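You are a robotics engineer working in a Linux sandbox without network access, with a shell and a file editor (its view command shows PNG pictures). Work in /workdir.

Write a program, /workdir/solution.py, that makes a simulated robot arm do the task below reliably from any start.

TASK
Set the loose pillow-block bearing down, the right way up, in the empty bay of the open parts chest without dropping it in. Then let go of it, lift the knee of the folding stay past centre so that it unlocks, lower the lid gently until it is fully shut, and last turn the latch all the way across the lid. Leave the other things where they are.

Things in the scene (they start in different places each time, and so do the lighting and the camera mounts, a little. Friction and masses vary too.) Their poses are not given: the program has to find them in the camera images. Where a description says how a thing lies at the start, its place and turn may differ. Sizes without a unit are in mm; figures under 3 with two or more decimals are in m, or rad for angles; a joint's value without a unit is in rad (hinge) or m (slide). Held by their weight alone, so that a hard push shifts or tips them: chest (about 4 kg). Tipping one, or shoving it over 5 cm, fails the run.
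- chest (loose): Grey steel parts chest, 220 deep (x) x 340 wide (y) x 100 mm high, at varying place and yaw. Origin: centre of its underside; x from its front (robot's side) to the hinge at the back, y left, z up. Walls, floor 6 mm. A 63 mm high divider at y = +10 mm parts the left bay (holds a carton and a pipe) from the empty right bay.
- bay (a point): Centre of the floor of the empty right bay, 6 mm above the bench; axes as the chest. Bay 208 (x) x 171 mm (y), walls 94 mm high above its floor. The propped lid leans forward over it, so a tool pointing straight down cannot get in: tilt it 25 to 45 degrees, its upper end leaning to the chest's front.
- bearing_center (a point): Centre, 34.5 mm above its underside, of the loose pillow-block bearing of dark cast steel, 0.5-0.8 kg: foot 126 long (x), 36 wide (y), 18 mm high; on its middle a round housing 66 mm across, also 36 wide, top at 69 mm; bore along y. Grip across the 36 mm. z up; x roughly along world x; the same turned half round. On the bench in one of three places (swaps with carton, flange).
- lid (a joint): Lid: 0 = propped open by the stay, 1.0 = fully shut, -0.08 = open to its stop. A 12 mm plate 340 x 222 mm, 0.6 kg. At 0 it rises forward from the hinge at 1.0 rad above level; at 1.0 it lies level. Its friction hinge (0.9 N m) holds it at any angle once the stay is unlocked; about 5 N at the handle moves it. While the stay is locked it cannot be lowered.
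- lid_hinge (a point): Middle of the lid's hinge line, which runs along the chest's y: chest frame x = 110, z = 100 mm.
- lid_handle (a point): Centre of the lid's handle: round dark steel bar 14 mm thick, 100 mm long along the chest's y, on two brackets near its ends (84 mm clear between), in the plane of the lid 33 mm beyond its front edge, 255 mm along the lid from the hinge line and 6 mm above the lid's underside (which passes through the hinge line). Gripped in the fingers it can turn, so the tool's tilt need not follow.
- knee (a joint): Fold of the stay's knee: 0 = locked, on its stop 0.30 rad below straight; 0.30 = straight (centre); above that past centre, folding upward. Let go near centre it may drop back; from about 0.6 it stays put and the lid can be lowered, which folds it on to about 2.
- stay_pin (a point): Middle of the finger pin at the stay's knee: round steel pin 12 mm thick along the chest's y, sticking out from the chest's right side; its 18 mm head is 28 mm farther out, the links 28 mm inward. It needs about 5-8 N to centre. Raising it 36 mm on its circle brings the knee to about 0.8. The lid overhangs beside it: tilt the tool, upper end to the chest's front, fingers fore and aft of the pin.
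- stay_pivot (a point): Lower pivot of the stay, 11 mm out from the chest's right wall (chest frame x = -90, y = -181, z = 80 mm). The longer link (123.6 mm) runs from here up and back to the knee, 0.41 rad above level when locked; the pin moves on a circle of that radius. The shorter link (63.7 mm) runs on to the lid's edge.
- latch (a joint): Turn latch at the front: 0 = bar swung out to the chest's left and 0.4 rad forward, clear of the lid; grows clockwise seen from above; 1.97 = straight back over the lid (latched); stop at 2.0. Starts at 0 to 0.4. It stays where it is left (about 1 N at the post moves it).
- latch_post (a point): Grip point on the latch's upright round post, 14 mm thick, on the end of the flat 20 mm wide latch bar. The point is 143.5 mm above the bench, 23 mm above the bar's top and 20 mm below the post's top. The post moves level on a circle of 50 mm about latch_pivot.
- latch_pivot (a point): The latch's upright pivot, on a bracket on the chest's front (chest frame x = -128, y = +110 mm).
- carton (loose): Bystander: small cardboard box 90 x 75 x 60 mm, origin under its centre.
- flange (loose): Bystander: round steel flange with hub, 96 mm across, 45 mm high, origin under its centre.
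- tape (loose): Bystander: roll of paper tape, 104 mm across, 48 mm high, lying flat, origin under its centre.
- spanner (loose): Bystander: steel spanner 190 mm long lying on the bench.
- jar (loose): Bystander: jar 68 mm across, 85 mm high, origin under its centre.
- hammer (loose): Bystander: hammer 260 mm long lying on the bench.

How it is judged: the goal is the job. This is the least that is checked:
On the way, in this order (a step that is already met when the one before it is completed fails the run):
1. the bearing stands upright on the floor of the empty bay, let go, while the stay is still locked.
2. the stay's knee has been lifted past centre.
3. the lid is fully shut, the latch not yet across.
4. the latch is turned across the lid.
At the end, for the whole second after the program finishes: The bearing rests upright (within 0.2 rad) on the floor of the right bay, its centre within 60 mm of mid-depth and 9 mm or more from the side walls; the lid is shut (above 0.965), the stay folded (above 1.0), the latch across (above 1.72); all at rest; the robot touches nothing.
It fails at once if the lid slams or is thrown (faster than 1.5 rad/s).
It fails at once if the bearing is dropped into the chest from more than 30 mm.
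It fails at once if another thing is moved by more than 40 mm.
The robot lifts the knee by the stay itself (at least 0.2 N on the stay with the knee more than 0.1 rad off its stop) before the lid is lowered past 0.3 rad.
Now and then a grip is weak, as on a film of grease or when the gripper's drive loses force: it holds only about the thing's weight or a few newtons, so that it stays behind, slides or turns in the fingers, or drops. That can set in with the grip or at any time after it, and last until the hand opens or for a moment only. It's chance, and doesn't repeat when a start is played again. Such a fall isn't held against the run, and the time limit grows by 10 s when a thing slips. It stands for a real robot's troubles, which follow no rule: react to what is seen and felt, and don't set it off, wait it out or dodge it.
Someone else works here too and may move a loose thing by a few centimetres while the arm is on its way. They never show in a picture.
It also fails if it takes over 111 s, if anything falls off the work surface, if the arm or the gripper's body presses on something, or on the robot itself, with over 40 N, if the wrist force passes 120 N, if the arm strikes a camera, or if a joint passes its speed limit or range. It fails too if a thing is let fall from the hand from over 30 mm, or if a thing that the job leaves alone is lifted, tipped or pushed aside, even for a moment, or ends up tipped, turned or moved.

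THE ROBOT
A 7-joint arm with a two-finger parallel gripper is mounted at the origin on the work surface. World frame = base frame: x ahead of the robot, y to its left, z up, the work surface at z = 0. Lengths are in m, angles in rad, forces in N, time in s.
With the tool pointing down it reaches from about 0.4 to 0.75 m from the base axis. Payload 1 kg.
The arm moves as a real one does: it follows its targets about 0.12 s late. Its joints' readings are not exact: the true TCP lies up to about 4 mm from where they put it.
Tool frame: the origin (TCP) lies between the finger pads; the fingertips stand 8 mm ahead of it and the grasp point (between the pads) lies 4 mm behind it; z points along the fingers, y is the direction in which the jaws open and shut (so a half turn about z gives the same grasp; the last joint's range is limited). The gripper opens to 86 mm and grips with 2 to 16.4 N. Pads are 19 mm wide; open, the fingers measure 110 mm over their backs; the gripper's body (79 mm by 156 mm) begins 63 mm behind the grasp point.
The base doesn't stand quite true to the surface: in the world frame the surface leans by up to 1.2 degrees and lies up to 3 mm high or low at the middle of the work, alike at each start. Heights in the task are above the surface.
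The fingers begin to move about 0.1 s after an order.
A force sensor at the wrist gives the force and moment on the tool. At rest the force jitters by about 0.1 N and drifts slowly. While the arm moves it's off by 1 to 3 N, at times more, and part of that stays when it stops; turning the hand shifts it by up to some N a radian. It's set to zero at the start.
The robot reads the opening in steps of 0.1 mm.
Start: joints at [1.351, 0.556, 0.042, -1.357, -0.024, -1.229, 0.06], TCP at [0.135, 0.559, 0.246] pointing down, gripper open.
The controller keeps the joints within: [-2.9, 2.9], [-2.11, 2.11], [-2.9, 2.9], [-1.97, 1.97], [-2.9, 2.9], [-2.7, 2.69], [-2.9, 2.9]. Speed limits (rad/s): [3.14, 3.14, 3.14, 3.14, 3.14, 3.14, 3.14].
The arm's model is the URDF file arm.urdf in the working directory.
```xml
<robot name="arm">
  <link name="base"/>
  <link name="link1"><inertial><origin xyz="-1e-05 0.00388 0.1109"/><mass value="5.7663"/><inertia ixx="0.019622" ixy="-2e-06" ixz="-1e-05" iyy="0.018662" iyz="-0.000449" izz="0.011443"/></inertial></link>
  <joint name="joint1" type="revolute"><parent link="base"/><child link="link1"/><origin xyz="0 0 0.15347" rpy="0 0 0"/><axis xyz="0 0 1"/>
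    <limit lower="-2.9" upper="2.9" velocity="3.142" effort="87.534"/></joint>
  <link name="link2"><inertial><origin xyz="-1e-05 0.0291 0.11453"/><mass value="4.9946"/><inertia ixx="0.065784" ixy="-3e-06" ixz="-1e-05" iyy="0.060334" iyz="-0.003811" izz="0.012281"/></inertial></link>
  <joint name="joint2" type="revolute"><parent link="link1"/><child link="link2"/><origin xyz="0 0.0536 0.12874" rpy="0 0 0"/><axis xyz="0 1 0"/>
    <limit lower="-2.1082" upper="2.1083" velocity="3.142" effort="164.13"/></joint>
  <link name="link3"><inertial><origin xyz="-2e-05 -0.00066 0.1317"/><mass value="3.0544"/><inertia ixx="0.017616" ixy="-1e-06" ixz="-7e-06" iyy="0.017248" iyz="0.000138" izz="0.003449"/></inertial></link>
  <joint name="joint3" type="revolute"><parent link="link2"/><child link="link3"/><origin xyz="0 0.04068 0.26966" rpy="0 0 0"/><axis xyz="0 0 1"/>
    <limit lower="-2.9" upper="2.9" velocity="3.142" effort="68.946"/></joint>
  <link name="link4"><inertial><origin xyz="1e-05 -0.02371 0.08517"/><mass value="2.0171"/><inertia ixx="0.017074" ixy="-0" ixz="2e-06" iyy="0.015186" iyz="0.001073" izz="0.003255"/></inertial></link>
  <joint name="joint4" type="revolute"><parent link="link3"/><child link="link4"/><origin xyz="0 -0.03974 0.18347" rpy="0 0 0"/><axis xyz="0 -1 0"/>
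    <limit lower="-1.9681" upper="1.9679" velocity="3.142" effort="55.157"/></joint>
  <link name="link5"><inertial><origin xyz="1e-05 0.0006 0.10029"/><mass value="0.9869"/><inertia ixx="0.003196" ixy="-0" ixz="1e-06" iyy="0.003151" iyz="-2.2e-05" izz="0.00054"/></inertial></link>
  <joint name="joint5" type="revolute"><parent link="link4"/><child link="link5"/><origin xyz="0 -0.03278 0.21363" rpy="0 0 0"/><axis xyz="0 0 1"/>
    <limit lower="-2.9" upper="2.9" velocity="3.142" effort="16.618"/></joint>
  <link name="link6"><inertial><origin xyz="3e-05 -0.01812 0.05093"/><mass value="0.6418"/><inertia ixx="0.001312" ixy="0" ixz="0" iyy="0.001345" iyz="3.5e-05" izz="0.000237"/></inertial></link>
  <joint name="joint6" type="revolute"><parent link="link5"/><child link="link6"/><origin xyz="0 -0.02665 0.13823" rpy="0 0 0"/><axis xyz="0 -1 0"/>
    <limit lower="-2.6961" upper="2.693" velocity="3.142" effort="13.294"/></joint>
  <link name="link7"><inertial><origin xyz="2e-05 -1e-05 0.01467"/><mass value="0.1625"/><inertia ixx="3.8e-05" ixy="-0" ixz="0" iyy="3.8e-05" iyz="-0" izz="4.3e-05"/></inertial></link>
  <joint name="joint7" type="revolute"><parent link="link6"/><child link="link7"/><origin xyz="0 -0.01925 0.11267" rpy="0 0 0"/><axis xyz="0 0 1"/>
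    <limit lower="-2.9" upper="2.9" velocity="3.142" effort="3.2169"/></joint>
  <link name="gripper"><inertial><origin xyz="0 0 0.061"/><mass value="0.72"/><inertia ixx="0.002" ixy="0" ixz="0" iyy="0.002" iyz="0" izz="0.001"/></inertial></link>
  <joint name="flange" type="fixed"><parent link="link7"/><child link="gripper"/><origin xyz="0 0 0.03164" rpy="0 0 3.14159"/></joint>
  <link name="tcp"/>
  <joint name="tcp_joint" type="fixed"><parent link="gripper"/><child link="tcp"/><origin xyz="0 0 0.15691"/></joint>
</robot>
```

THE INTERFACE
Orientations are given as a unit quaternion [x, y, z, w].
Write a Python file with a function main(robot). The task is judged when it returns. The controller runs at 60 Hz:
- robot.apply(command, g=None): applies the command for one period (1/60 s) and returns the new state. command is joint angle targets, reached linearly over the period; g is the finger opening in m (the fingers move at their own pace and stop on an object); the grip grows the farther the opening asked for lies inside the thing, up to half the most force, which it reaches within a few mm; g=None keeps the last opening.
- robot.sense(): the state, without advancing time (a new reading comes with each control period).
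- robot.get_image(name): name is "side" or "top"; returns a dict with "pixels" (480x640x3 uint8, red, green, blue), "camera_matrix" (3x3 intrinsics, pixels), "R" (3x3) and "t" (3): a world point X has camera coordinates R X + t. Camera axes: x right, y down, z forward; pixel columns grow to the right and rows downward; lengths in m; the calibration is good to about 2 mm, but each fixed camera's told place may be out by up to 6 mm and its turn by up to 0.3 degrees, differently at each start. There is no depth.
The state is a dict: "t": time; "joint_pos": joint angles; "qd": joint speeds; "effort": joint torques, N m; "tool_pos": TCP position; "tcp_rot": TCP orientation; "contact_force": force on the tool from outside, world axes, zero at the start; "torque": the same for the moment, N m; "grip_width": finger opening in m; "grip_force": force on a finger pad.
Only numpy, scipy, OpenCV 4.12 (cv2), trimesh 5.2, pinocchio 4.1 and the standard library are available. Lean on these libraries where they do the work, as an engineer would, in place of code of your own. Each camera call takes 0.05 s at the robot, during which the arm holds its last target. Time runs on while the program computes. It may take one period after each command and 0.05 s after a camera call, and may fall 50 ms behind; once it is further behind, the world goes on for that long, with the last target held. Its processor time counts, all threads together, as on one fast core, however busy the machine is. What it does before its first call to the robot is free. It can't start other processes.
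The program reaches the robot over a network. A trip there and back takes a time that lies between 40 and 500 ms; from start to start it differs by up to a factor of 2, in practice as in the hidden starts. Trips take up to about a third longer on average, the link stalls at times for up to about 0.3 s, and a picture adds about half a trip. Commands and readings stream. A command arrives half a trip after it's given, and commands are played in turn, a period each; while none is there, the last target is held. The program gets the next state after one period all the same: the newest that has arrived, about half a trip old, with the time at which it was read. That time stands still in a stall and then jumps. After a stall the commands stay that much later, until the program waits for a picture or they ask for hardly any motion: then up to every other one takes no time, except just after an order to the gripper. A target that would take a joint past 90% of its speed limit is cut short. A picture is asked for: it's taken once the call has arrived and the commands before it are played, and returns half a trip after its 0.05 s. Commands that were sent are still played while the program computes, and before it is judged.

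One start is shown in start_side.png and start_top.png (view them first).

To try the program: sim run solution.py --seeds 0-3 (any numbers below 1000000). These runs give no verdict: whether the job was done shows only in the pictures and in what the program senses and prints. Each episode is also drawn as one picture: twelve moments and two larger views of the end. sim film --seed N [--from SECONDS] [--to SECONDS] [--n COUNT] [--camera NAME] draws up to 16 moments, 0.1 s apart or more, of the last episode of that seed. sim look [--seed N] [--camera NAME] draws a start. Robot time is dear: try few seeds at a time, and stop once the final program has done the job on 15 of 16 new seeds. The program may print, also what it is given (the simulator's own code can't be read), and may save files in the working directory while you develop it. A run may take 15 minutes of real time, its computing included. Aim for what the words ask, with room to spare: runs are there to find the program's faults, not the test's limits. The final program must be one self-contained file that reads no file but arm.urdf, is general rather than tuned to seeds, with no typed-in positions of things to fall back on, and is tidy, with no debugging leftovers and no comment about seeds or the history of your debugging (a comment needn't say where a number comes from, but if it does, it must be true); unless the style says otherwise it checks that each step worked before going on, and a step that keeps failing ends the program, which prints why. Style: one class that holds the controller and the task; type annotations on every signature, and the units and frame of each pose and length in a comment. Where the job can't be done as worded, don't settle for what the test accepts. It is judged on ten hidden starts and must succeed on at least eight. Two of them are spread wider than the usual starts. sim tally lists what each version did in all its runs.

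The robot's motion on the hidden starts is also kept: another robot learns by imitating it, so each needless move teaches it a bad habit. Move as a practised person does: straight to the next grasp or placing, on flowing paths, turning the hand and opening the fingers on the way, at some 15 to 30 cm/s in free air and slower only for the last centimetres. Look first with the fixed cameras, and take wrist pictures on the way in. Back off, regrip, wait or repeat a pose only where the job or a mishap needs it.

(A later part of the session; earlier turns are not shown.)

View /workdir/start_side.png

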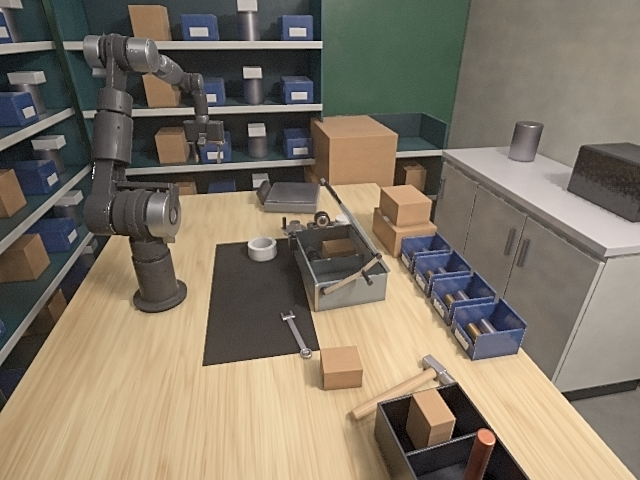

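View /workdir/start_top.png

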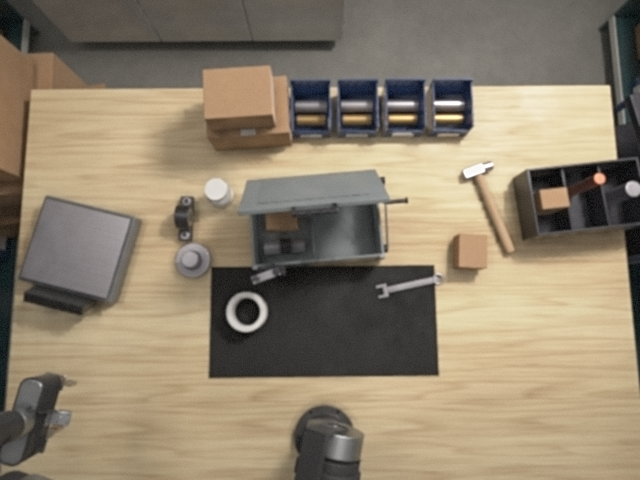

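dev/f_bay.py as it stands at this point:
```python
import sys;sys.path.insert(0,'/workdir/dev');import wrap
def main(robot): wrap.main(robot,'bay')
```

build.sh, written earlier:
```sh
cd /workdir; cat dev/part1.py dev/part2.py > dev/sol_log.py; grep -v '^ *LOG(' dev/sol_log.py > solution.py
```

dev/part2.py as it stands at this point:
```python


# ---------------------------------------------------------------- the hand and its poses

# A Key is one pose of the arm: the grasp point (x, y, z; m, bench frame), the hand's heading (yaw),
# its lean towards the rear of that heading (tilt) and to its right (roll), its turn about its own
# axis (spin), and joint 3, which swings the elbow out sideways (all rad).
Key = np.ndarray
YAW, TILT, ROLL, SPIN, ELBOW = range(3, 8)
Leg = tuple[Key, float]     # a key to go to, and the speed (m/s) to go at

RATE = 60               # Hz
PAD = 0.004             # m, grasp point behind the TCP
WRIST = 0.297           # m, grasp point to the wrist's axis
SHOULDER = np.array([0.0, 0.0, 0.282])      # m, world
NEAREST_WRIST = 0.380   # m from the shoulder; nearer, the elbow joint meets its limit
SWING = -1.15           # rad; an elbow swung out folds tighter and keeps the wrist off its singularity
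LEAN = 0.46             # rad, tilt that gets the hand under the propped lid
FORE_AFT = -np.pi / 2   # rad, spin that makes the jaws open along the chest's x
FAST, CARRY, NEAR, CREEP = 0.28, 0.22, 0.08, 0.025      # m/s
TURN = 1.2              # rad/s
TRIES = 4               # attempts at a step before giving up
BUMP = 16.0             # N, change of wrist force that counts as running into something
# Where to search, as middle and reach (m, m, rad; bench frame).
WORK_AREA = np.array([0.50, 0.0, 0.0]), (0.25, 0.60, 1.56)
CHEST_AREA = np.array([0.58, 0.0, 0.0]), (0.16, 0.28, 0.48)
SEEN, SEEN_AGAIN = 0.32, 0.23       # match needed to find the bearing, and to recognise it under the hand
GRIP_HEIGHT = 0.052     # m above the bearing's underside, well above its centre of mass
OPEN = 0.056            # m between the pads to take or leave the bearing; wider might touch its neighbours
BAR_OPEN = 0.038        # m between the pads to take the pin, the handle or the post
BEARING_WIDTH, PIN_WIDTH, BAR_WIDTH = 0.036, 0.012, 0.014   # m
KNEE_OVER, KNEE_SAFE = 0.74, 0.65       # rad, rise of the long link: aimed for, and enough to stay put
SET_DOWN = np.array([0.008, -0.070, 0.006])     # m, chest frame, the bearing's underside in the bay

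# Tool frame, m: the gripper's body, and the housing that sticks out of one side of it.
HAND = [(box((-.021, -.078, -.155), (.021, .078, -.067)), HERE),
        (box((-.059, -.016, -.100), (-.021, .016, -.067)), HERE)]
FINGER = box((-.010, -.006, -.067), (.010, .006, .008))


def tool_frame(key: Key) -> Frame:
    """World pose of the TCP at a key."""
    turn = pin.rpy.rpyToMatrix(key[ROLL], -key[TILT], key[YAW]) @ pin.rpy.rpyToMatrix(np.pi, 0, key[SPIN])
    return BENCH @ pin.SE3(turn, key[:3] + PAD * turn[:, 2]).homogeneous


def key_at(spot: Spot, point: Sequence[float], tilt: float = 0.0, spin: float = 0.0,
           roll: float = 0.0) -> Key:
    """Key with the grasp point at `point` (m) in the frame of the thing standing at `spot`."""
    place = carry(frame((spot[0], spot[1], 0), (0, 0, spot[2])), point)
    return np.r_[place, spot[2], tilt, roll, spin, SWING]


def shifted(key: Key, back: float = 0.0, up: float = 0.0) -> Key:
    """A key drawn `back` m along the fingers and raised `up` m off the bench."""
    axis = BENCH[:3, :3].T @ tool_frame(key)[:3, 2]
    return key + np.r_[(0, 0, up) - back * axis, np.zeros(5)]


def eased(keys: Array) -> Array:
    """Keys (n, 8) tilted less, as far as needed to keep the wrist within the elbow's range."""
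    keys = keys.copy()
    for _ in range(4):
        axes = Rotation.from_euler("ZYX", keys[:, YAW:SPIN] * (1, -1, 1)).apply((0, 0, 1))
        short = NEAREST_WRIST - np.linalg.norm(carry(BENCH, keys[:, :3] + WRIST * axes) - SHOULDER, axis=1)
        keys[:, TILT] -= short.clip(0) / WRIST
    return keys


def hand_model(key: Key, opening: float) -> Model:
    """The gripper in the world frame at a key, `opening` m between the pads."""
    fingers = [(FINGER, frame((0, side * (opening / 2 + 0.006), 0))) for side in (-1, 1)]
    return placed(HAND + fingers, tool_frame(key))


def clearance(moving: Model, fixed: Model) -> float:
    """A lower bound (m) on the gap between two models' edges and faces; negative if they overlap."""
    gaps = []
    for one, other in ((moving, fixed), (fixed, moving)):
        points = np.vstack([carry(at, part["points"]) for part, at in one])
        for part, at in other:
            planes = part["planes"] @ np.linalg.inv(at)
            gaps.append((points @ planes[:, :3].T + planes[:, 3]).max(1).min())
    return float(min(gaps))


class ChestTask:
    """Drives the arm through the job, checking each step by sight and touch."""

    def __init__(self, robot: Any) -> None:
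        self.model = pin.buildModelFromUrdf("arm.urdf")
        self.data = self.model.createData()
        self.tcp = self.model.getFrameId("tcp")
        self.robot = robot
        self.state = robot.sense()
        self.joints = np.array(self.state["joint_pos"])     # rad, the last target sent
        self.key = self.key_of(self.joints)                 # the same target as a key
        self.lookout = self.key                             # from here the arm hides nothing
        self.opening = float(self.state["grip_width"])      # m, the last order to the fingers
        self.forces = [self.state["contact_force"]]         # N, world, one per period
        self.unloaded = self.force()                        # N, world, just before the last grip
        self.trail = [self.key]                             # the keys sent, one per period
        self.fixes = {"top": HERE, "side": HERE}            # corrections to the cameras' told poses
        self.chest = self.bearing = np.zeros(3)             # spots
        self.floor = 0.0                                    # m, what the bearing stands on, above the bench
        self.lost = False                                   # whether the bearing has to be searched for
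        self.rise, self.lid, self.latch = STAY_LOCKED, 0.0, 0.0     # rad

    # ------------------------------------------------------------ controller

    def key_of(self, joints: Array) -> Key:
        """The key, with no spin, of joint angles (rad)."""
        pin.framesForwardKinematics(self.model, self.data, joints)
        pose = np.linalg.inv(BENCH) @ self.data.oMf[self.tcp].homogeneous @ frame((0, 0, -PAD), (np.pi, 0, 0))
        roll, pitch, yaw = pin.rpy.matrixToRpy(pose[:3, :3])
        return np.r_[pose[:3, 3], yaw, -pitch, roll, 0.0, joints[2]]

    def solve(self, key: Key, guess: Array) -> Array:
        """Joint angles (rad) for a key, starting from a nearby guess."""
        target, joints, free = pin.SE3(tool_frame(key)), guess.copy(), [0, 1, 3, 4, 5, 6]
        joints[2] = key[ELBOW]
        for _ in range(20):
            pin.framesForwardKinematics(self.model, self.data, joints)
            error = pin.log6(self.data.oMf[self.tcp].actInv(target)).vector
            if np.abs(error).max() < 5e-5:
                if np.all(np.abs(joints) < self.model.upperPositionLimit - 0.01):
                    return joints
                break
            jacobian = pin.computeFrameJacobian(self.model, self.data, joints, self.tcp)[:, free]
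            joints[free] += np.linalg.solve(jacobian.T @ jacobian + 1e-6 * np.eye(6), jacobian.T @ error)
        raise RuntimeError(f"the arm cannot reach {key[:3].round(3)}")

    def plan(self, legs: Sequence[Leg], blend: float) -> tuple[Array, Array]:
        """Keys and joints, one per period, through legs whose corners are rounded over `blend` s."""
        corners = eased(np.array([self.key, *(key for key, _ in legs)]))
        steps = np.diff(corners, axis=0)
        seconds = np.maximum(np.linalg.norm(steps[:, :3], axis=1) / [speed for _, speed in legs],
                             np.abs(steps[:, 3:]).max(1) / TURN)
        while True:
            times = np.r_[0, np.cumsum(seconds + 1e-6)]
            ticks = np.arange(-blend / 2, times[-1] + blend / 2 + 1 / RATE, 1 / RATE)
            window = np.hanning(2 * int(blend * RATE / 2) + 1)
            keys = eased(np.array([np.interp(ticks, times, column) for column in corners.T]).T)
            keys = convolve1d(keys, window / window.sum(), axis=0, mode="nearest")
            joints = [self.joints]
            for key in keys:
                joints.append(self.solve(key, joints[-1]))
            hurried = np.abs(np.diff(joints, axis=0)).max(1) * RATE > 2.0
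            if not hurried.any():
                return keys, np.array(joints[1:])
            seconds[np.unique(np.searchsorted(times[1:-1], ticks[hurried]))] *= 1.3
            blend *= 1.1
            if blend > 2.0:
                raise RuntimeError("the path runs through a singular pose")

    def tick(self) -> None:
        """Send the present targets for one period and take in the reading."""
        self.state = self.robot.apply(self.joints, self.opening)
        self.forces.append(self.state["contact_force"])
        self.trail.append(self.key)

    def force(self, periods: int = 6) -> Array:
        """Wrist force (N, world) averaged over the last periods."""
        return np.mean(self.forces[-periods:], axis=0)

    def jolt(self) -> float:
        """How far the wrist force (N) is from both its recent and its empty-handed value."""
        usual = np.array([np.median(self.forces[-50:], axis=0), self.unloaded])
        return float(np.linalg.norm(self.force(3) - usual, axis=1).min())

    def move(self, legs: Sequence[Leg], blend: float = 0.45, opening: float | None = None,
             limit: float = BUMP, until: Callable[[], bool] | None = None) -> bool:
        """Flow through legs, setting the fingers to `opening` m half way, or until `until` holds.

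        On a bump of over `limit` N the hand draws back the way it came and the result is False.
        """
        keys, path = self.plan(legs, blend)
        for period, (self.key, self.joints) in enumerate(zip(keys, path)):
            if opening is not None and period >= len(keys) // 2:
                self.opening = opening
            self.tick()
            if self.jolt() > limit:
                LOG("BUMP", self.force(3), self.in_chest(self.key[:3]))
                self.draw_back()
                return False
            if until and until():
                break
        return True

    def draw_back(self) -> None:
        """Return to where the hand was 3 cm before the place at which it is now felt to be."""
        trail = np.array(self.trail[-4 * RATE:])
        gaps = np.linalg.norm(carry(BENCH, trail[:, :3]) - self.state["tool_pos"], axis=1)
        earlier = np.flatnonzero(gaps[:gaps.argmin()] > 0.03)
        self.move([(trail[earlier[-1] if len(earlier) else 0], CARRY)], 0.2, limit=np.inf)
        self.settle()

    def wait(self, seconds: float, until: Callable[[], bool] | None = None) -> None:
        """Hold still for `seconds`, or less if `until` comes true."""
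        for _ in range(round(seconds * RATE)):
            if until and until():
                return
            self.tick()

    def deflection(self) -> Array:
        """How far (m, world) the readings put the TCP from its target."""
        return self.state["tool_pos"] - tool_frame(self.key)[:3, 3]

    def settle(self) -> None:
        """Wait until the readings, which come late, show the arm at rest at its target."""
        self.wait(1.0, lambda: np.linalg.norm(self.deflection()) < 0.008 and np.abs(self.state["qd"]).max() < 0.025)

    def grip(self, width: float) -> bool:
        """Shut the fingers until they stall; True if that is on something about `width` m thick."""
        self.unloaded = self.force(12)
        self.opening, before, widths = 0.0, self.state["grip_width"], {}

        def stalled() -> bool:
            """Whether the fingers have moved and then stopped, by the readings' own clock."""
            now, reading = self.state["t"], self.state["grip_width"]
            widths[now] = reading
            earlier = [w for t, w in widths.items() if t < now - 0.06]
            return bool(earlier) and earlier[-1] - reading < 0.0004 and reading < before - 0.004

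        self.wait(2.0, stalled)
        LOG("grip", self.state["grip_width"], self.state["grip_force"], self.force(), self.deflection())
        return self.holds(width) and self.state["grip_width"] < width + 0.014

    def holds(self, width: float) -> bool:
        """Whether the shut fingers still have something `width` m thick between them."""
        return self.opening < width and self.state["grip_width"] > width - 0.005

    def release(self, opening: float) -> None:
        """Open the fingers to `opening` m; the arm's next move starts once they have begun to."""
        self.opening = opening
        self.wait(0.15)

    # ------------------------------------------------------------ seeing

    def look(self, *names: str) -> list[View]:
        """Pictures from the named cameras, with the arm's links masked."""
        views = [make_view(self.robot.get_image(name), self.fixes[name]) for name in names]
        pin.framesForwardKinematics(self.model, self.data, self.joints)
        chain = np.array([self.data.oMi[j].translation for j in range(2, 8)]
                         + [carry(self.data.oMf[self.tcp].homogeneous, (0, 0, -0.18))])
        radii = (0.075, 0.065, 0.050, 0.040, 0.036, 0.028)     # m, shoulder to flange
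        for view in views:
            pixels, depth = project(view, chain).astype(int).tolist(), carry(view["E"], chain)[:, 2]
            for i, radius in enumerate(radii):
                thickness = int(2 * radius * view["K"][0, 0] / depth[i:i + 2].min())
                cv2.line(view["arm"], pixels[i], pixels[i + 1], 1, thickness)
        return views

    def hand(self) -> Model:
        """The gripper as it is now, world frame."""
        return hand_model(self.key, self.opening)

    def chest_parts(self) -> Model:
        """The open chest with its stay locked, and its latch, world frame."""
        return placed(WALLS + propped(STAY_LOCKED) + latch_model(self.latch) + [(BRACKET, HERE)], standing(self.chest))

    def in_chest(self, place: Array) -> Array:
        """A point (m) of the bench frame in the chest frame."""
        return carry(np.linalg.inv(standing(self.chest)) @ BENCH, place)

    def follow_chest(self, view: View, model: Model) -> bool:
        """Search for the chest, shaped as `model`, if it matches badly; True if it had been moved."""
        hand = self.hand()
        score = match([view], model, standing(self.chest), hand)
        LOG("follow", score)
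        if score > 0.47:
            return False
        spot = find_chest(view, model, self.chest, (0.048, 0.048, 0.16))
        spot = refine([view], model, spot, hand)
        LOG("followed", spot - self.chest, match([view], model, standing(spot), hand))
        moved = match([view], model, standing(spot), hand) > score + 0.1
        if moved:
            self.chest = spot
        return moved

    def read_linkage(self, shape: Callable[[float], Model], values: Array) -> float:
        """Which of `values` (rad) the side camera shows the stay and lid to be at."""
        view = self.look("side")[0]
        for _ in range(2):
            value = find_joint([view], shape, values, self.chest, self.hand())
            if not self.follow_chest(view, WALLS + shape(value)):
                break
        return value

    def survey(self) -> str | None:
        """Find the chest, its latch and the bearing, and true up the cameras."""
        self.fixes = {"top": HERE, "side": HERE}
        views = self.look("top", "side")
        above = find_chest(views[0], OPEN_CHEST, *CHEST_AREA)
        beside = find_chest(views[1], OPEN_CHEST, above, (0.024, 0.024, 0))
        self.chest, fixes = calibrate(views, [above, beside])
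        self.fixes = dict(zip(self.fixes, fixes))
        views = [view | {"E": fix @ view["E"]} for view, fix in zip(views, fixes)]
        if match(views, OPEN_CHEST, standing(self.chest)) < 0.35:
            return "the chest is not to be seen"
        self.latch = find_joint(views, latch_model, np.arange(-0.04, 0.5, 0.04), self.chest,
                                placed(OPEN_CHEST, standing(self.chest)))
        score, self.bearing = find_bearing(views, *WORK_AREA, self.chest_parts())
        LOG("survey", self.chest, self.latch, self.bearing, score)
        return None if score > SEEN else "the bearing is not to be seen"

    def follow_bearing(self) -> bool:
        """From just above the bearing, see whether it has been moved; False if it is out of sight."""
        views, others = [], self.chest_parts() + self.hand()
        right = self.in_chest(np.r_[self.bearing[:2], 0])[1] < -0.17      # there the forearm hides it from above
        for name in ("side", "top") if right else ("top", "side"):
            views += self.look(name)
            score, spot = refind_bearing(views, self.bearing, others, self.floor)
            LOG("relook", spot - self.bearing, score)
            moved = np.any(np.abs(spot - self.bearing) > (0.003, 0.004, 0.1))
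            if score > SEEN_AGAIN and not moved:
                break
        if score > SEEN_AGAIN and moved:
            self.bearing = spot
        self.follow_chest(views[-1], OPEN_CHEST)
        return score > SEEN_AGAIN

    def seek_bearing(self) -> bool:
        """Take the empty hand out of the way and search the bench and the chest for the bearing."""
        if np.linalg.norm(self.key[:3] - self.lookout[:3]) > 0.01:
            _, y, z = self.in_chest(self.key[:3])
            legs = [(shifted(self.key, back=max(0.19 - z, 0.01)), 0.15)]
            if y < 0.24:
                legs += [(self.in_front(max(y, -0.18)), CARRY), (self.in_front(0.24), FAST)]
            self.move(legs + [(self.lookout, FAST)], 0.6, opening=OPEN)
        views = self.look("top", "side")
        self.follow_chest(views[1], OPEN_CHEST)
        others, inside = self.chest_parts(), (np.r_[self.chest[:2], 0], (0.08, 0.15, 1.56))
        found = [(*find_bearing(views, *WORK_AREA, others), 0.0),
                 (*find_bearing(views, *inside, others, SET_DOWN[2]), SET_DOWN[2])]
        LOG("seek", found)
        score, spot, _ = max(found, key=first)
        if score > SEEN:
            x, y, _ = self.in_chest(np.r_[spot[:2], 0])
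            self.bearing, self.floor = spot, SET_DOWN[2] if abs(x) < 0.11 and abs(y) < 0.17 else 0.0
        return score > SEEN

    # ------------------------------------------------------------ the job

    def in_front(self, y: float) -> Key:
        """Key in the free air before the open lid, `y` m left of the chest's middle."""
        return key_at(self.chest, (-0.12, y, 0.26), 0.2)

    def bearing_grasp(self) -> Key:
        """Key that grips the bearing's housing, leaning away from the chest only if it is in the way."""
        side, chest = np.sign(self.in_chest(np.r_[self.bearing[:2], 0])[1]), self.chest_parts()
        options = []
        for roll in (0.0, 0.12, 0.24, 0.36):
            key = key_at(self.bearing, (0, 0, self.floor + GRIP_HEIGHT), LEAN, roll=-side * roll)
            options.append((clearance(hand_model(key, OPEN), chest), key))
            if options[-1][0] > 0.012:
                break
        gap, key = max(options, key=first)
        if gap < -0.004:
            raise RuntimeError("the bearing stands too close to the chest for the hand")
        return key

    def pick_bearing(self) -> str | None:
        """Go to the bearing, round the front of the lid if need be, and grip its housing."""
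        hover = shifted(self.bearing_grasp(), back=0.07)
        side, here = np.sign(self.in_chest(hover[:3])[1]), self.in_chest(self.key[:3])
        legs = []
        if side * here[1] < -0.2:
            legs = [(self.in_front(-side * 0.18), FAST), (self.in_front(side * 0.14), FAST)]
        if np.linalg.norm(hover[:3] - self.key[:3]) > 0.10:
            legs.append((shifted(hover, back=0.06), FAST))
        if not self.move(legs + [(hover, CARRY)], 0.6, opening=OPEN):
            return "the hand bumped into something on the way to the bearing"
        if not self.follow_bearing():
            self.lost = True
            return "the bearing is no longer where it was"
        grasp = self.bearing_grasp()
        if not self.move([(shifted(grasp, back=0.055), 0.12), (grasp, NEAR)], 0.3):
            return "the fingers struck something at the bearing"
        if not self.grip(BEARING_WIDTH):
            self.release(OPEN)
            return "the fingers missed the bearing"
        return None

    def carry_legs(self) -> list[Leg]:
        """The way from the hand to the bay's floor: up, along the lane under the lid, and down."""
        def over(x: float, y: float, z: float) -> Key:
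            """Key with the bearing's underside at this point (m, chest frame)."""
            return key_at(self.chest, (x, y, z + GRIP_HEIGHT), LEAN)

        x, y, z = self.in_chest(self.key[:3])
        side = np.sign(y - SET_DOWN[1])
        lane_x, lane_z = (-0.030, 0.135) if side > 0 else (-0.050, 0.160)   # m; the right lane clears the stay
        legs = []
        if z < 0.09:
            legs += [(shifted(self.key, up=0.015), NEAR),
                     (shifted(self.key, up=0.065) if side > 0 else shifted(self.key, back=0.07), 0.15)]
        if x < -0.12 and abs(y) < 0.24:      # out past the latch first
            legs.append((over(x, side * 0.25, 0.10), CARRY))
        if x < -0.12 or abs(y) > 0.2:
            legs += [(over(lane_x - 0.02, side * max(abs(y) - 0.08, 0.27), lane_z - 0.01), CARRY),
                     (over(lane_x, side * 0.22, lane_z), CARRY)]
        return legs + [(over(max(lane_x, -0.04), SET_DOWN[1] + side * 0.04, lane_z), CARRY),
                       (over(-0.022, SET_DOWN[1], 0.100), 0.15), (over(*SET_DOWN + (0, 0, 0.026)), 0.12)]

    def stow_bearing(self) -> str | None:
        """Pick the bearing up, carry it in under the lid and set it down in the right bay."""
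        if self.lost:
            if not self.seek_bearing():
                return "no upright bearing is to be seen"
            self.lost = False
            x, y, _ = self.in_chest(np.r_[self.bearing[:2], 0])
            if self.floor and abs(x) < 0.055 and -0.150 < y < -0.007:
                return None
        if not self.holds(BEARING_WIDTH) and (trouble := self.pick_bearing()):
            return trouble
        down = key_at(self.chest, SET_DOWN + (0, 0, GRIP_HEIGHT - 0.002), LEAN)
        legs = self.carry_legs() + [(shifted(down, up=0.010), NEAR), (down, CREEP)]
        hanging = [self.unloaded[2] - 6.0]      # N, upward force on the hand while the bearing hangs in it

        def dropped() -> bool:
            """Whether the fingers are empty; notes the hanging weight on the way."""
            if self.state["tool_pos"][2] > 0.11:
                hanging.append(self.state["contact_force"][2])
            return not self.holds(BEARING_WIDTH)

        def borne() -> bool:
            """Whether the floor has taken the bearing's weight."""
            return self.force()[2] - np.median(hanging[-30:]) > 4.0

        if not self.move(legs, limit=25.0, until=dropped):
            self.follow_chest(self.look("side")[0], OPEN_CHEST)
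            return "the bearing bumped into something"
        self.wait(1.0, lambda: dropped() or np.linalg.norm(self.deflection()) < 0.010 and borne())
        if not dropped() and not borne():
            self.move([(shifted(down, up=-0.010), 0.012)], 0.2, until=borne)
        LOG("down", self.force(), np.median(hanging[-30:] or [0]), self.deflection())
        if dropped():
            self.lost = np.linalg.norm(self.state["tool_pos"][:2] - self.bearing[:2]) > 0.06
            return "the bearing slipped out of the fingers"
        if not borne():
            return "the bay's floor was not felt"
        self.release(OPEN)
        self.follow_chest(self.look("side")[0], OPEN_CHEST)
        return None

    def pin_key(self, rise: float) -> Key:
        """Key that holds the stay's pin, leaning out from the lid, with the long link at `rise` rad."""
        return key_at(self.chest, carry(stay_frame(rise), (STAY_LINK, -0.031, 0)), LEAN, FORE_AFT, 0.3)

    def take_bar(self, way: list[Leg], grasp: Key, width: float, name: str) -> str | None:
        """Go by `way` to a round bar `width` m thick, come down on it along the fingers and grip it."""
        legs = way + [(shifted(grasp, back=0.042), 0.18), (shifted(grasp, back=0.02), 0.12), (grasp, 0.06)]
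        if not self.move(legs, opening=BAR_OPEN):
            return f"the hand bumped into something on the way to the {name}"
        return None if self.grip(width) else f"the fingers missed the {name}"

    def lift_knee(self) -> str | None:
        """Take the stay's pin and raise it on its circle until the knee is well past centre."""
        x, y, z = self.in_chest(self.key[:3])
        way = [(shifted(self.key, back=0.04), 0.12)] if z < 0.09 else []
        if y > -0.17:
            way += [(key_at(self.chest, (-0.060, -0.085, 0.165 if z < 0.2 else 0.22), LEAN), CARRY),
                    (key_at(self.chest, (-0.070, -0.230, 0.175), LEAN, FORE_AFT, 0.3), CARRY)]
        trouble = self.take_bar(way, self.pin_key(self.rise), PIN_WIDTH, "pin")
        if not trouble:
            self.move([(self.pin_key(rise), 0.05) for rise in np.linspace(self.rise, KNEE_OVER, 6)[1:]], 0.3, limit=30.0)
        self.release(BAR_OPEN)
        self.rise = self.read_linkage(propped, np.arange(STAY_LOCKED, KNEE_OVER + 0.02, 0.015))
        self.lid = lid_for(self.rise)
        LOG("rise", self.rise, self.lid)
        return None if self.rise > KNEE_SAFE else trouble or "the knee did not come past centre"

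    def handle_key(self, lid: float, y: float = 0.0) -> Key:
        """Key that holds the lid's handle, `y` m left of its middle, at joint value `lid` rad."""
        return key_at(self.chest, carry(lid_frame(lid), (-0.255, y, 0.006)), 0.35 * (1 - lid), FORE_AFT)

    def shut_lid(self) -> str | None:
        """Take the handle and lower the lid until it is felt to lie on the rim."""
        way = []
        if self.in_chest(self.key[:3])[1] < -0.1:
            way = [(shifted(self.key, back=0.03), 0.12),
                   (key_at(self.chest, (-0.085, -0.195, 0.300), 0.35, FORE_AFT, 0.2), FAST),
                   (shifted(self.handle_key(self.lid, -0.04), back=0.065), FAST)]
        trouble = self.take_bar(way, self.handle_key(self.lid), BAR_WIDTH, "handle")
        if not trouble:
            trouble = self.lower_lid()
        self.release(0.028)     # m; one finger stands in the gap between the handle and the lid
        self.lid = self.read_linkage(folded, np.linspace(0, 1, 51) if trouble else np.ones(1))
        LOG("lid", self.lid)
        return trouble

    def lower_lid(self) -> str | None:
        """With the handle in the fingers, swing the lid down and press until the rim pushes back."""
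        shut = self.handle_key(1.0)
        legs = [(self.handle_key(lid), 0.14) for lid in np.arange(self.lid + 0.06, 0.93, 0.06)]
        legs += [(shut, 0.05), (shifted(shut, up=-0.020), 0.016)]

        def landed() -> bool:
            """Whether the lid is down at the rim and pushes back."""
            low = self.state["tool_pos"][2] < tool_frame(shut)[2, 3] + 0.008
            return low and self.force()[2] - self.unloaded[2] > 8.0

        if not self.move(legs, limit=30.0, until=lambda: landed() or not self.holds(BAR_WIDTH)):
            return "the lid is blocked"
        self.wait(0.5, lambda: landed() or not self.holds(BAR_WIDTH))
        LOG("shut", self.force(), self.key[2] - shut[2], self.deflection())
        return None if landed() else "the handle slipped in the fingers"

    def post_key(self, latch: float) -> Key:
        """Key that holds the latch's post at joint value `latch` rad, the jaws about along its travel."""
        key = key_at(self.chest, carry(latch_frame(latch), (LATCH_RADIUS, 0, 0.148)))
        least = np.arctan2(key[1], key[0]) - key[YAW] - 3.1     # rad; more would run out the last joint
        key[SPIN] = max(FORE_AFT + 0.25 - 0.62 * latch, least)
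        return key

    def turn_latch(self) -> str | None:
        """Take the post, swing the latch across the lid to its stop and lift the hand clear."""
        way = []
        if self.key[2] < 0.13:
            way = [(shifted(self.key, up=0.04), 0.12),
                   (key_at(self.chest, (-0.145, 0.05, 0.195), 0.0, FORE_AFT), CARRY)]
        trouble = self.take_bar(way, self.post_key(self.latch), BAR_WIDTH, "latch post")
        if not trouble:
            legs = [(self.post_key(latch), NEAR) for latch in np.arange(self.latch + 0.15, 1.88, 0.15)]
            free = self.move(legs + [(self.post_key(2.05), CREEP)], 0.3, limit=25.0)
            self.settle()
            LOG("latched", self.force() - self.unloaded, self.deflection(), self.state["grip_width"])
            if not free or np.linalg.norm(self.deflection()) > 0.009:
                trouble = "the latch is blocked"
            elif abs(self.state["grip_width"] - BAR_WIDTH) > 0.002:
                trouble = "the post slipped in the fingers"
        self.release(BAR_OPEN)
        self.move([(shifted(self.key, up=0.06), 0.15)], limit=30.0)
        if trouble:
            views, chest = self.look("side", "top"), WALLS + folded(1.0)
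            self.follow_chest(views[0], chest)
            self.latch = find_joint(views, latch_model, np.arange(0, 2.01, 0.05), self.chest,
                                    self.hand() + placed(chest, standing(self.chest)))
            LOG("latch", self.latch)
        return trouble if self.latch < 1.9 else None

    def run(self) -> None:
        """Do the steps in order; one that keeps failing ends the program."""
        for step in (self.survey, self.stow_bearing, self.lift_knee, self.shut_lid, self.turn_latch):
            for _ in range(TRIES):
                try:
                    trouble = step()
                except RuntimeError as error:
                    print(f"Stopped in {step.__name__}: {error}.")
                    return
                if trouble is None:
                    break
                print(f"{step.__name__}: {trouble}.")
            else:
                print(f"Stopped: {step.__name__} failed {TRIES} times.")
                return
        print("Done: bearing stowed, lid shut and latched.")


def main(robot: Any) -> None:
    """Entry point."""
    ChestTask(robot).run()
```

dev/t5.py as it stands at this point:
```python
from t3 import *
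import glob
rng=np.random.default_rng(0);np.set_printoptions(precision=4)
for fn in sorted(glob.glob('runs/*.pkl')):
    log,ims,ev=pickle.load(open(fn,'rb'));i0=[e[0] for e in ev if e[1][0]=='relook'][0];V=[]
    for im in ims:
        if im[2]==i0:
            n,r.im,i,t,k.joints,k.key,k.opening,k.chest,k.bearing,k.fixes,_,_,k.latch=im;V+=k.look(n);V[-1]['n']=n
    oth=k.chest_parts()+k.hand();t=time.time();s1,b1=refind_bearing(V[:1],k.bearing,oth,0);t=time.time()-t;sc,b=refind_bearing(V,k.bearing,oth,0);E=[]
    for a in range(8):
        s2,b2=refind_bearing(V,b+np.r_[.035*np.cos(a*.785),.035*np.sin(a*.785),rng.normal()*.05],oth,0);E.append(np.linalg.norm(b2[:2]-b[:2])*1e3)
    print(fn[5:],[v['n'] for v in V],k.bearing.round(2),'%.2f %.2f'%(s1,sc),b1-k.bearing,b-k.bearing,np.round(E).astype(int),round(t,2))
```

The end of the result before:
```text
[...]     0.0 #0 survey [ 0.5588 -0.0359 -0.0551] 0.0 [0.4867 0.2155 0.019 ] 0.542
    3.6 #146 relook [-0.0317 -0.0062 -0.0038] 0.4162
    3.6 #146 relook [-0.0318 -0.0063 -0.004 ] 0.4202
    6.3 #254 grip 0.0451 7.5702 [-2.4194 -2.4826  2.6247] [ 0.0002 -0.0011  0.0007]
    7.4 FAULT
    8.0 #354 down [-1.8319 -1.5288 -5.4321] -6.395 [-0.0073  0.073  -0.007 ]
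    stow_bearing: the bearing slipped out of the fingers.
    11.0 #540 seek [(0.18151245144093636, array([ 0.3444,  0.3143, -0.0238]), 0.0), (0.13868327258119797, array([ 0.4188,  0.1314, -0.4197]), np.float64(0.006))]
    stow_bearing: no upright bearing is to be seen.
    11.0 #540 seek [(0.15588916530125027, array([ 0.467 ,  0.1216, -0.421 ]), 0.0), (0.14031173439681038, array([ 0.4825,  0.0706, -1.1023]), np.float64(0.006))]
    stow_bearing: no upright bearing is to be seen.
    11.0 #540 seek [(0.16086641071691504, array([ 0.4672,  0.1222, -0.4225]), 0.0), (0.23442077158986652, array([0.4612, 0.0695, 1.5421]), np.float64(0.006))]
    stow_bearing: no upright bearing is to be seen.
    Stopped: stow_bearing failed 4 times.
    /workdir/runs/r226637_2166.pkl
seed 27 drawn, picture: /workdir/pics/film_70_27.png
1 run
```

```bash
cd /workdir; python - <<'E'
s=open('dev/part2.py').read()
i=s.index("        x, y, z = self.in_chest(self.key[:3])\n        way = [(shifted(self.key, back=0.04)");j=s.index("        trouble = self.take_bar(way, self.pin_key")
s=s[:i]+'''        _, y, z = self.in_chest(self.key[:3])
        way = []
        if z < 0.09:        # out of the bay
            way = [(shifted(self.key, back=0.04), 0.12), (key_at(self.chest, (-0.060, -0.085, 0.165), LEAN), CARRY)]
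        elif y > 0:         # back from a search
            way = [(self.in_front(0.18), FAST), (self.in_front(-0.10), FAST)]
        if way:
            way.append((key_at(self.chest, (-0.070, -0.230, 0.175), LEAN, FORE_AFT, 0.3), CARRY))
'''+s[j:]
open('dev/part2.py','w').write(s)
import pickle,glob,numpy as np
for fn in sorted(glob.glob('runs/*.pkl')):
    log,ims,ev=pickle.load(open(fn,'rb'));g=np.array([l[1] for l in log]);f=np.array([l[2]['grip_force'] for l in log]);F=np.array([l[2]['contact_force'] for l in log])
    on=np.array([i>45 and (g[i-45:i+1]==0).all() for i in range(len(g))])
    J=[np.linalg.norm(F[i-2:i+1].mean(0)-np.median(F[max(0,i-50):i+1],0)) for i in range(3,len(g)) if (f[max(0,i-50):i+1]<.1).all()]
    print(fn[5:],'weak ticks',int((on&(f<6.5)).sum()),'free jolt %.1f'%max(J),end=' | ')
E
sh dev/build.sh; sim run dev/f_bay.py --seeds 25| grep -v "follow 0.[56]"; sim tally | tail -15
```

View /workdir/pics/film_70_27.png

```text
r224594_5422.pkl weak ticks 0 free jolt 4.1 | r224605_5423.pkl weak ticks 0 free jolt 4.0 | r224832_7186.pkl weak ticks 0 free jolt 3.7 | r224834_7187.pkl weak ticks 0 free jolt 3.8 | r224835_7189.pkl weak ticks 0 free jolt 3.9 | r224836_7191.pkl weak ticks 0 free jolt 4.2 | r224952_11153.pkl weak ticks 0 free jolt 3.6 | r224953_11151.pkl weak ticks 0 free jolt 3.3 | r224954_11154.pkl weak ticks 0 free jolt 4.1 | r224979_12365.pkl weak ticks 0 free jolt 3.8 | r225005_13287.pkl weak ticks 0 free jolt 3.9 | r225770_20458.pkl weak ticks 0 free jolt 3.8 | r225771_20462.pkl weak ticks 0 free jolt 3.8 | r225773_20460.pkl weak ticks 0 free jolt 4.8 | r225776_20464.pkl weak ticks 0 free jolt 3.1 | r225832_21726.pkl weak ticks 0 free jolt 3.3 | r225842_21680.pkl weak ticks 2 free jolt 4.8 | r226148_26357.pkl weak ticks 0 free jolt 3.5 | r226175_28026.pkl weak ticks 0 free jolt 3.3 | r226229_29027.pkl weak ticks 0 free jolt 3.4 | r226289_30028.pkl weak ticks 0 free jolt 3.5 | r226522_31577.pkl weak ticks 4 free jolt 3.6 | r226549_32495.pkl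 weak ticks 142 free jolt 4.7 | r226611_836.pkl weak ticks 0 free jolt 3.6 | r226637_2166.pkl weak ticks 75 free jolt 4.1 | seed 25: ran (38.32 s, 0.51 s of it while the program computed)
  peaks (forces smoothed over 0.04 s; joint_speed as a share of its limit): {'wrist_N': 16.56, 'joint_speed': 0.58}
  printed:
    0.0 #0 survey [ 0.5992 -0.0862 -0.0414] 0.32 [0.4222 0.4    0.5733] 0.5345
    2.9 #122 relook [-0.0005 -0.0012  0.0324] 0.4602
    2.9 #122 follow 0.4962
    4.8 #220 grip 0.0361 8.1604 [-0.2973 -0.7108  1.1257] [ 0.0004 -0.0005  0.0001]
    9.0 FAULT
    9.9 #528 down [-1.1457  2.5786  5.8832] -4.6961 [0.0023 0.0011 0.0236]
    stow_bearing: the bearing slipped out of the fingers.
    15.0 #829 seek [(0.40388451138002324, array([ 0.5596, -0.1517, -0.0816]), 0.0), (0.38432383513250645, array([ 0.5586, -0.1516, -0.0724]), np.float64(0.006))]
    22.3 #1209 grip 0.0117 8.1929 [-1.4824  0.4608 -0.7094] [-0.0007 -0.0001 -0.0002]
    23.6 #1286 rise 0.71 0.0693
    27.1 #1476 grip 0.0137 8.2004 [-7.8392  1.6694  2.9525] [-0.0041  0.0002 -0.0013]
    30.3 #1668 shut [-7.4172 -0.8813  8.5773] -0.0155 [-0.0018 -0.0002  0.0073]
    30.4 #1677 lid 1.0
    33.6 #1851 grip 0.0137 8.1914 [-1.1988  0.7029  0.4596] [-0.0006  0.0005  0.0002]
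    35.7 #1971 latched [0.8191 3.3849 6.2587] [ 0.001  -0.     -0.0002] 0.0137
    Done: bearing stowed, lid shut and latched.
    /workdir/runs/r226709_3191.pkl
seed 25 drawn, picture: /workdir/pics/film_71_25.png
1 run
version 1, dev/grab.py: 12 runs, on seeds 0-11; peak wrist force 0 N, highest fall 0 mm, largest shift of a thing to be left alone 0 mm
version 2, dev/t1.py: 1 runs, on seeds 0; peak wrist force 2 N, highest fall 0 mm, largest shift of a thing to be left alone 0 mm
version 3, dev/wrap.py: 18 runs, on seeds 0,3,5,7-8,12-17,23,34,41,45-46; peak wrist force 39 N, highest fall 0 mm, largest shift of a thing to be left alone 2 mm
version 4, dev/grab.py: 31 runs, on seeds 12,18-47; peak wrist force 0 N, highest fall 0 mm, largest shift of a thing to be left alone 0 mm
version 5, dev/f_behind.py: 2 runs, on seeds 19,24; peak wrist force 17 N, highest fall 0 mm, largest shift of a thing to be left alone 0 mm
version 6, dev/f_bench.py: 1 runs, on seeds 20; peak wrist force 9 N, highest fall 80 mm, largest shift of a thing to be left alone 4 mm
version 7, dev/f_pin.py: 1 runs, on seeds 21; peak wrist force 14 N, highest fall 0 mm, largest shift of a thing to be left alone 0 mm
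version 8, dev/f_handle.py: 1 runs, on seeds 22; peak wrist force 17 N, highest fall 0 mm, largest shift of a thing to be left alone 0 mm
version 9, dev/f_bay.py: 2 runs, on seeds 25; peak wrist force 17 N, highest fall 38 mm, largest shift of a thing to be left alone 0 mm
version 10, dev/f_latch.py: 1 runs, on seeds 26; peak wrist force 14 N, highest fall 0 mm, largest shift of a thing to be left alone 0 mm
version 11, dev/f_slide.py: 1 runs, on seeds 27; peak wrist force 8 N, highest fall 67 mm, largest shift of a thing to be left alone 5 mm
The program as it stands hasn't run.
```

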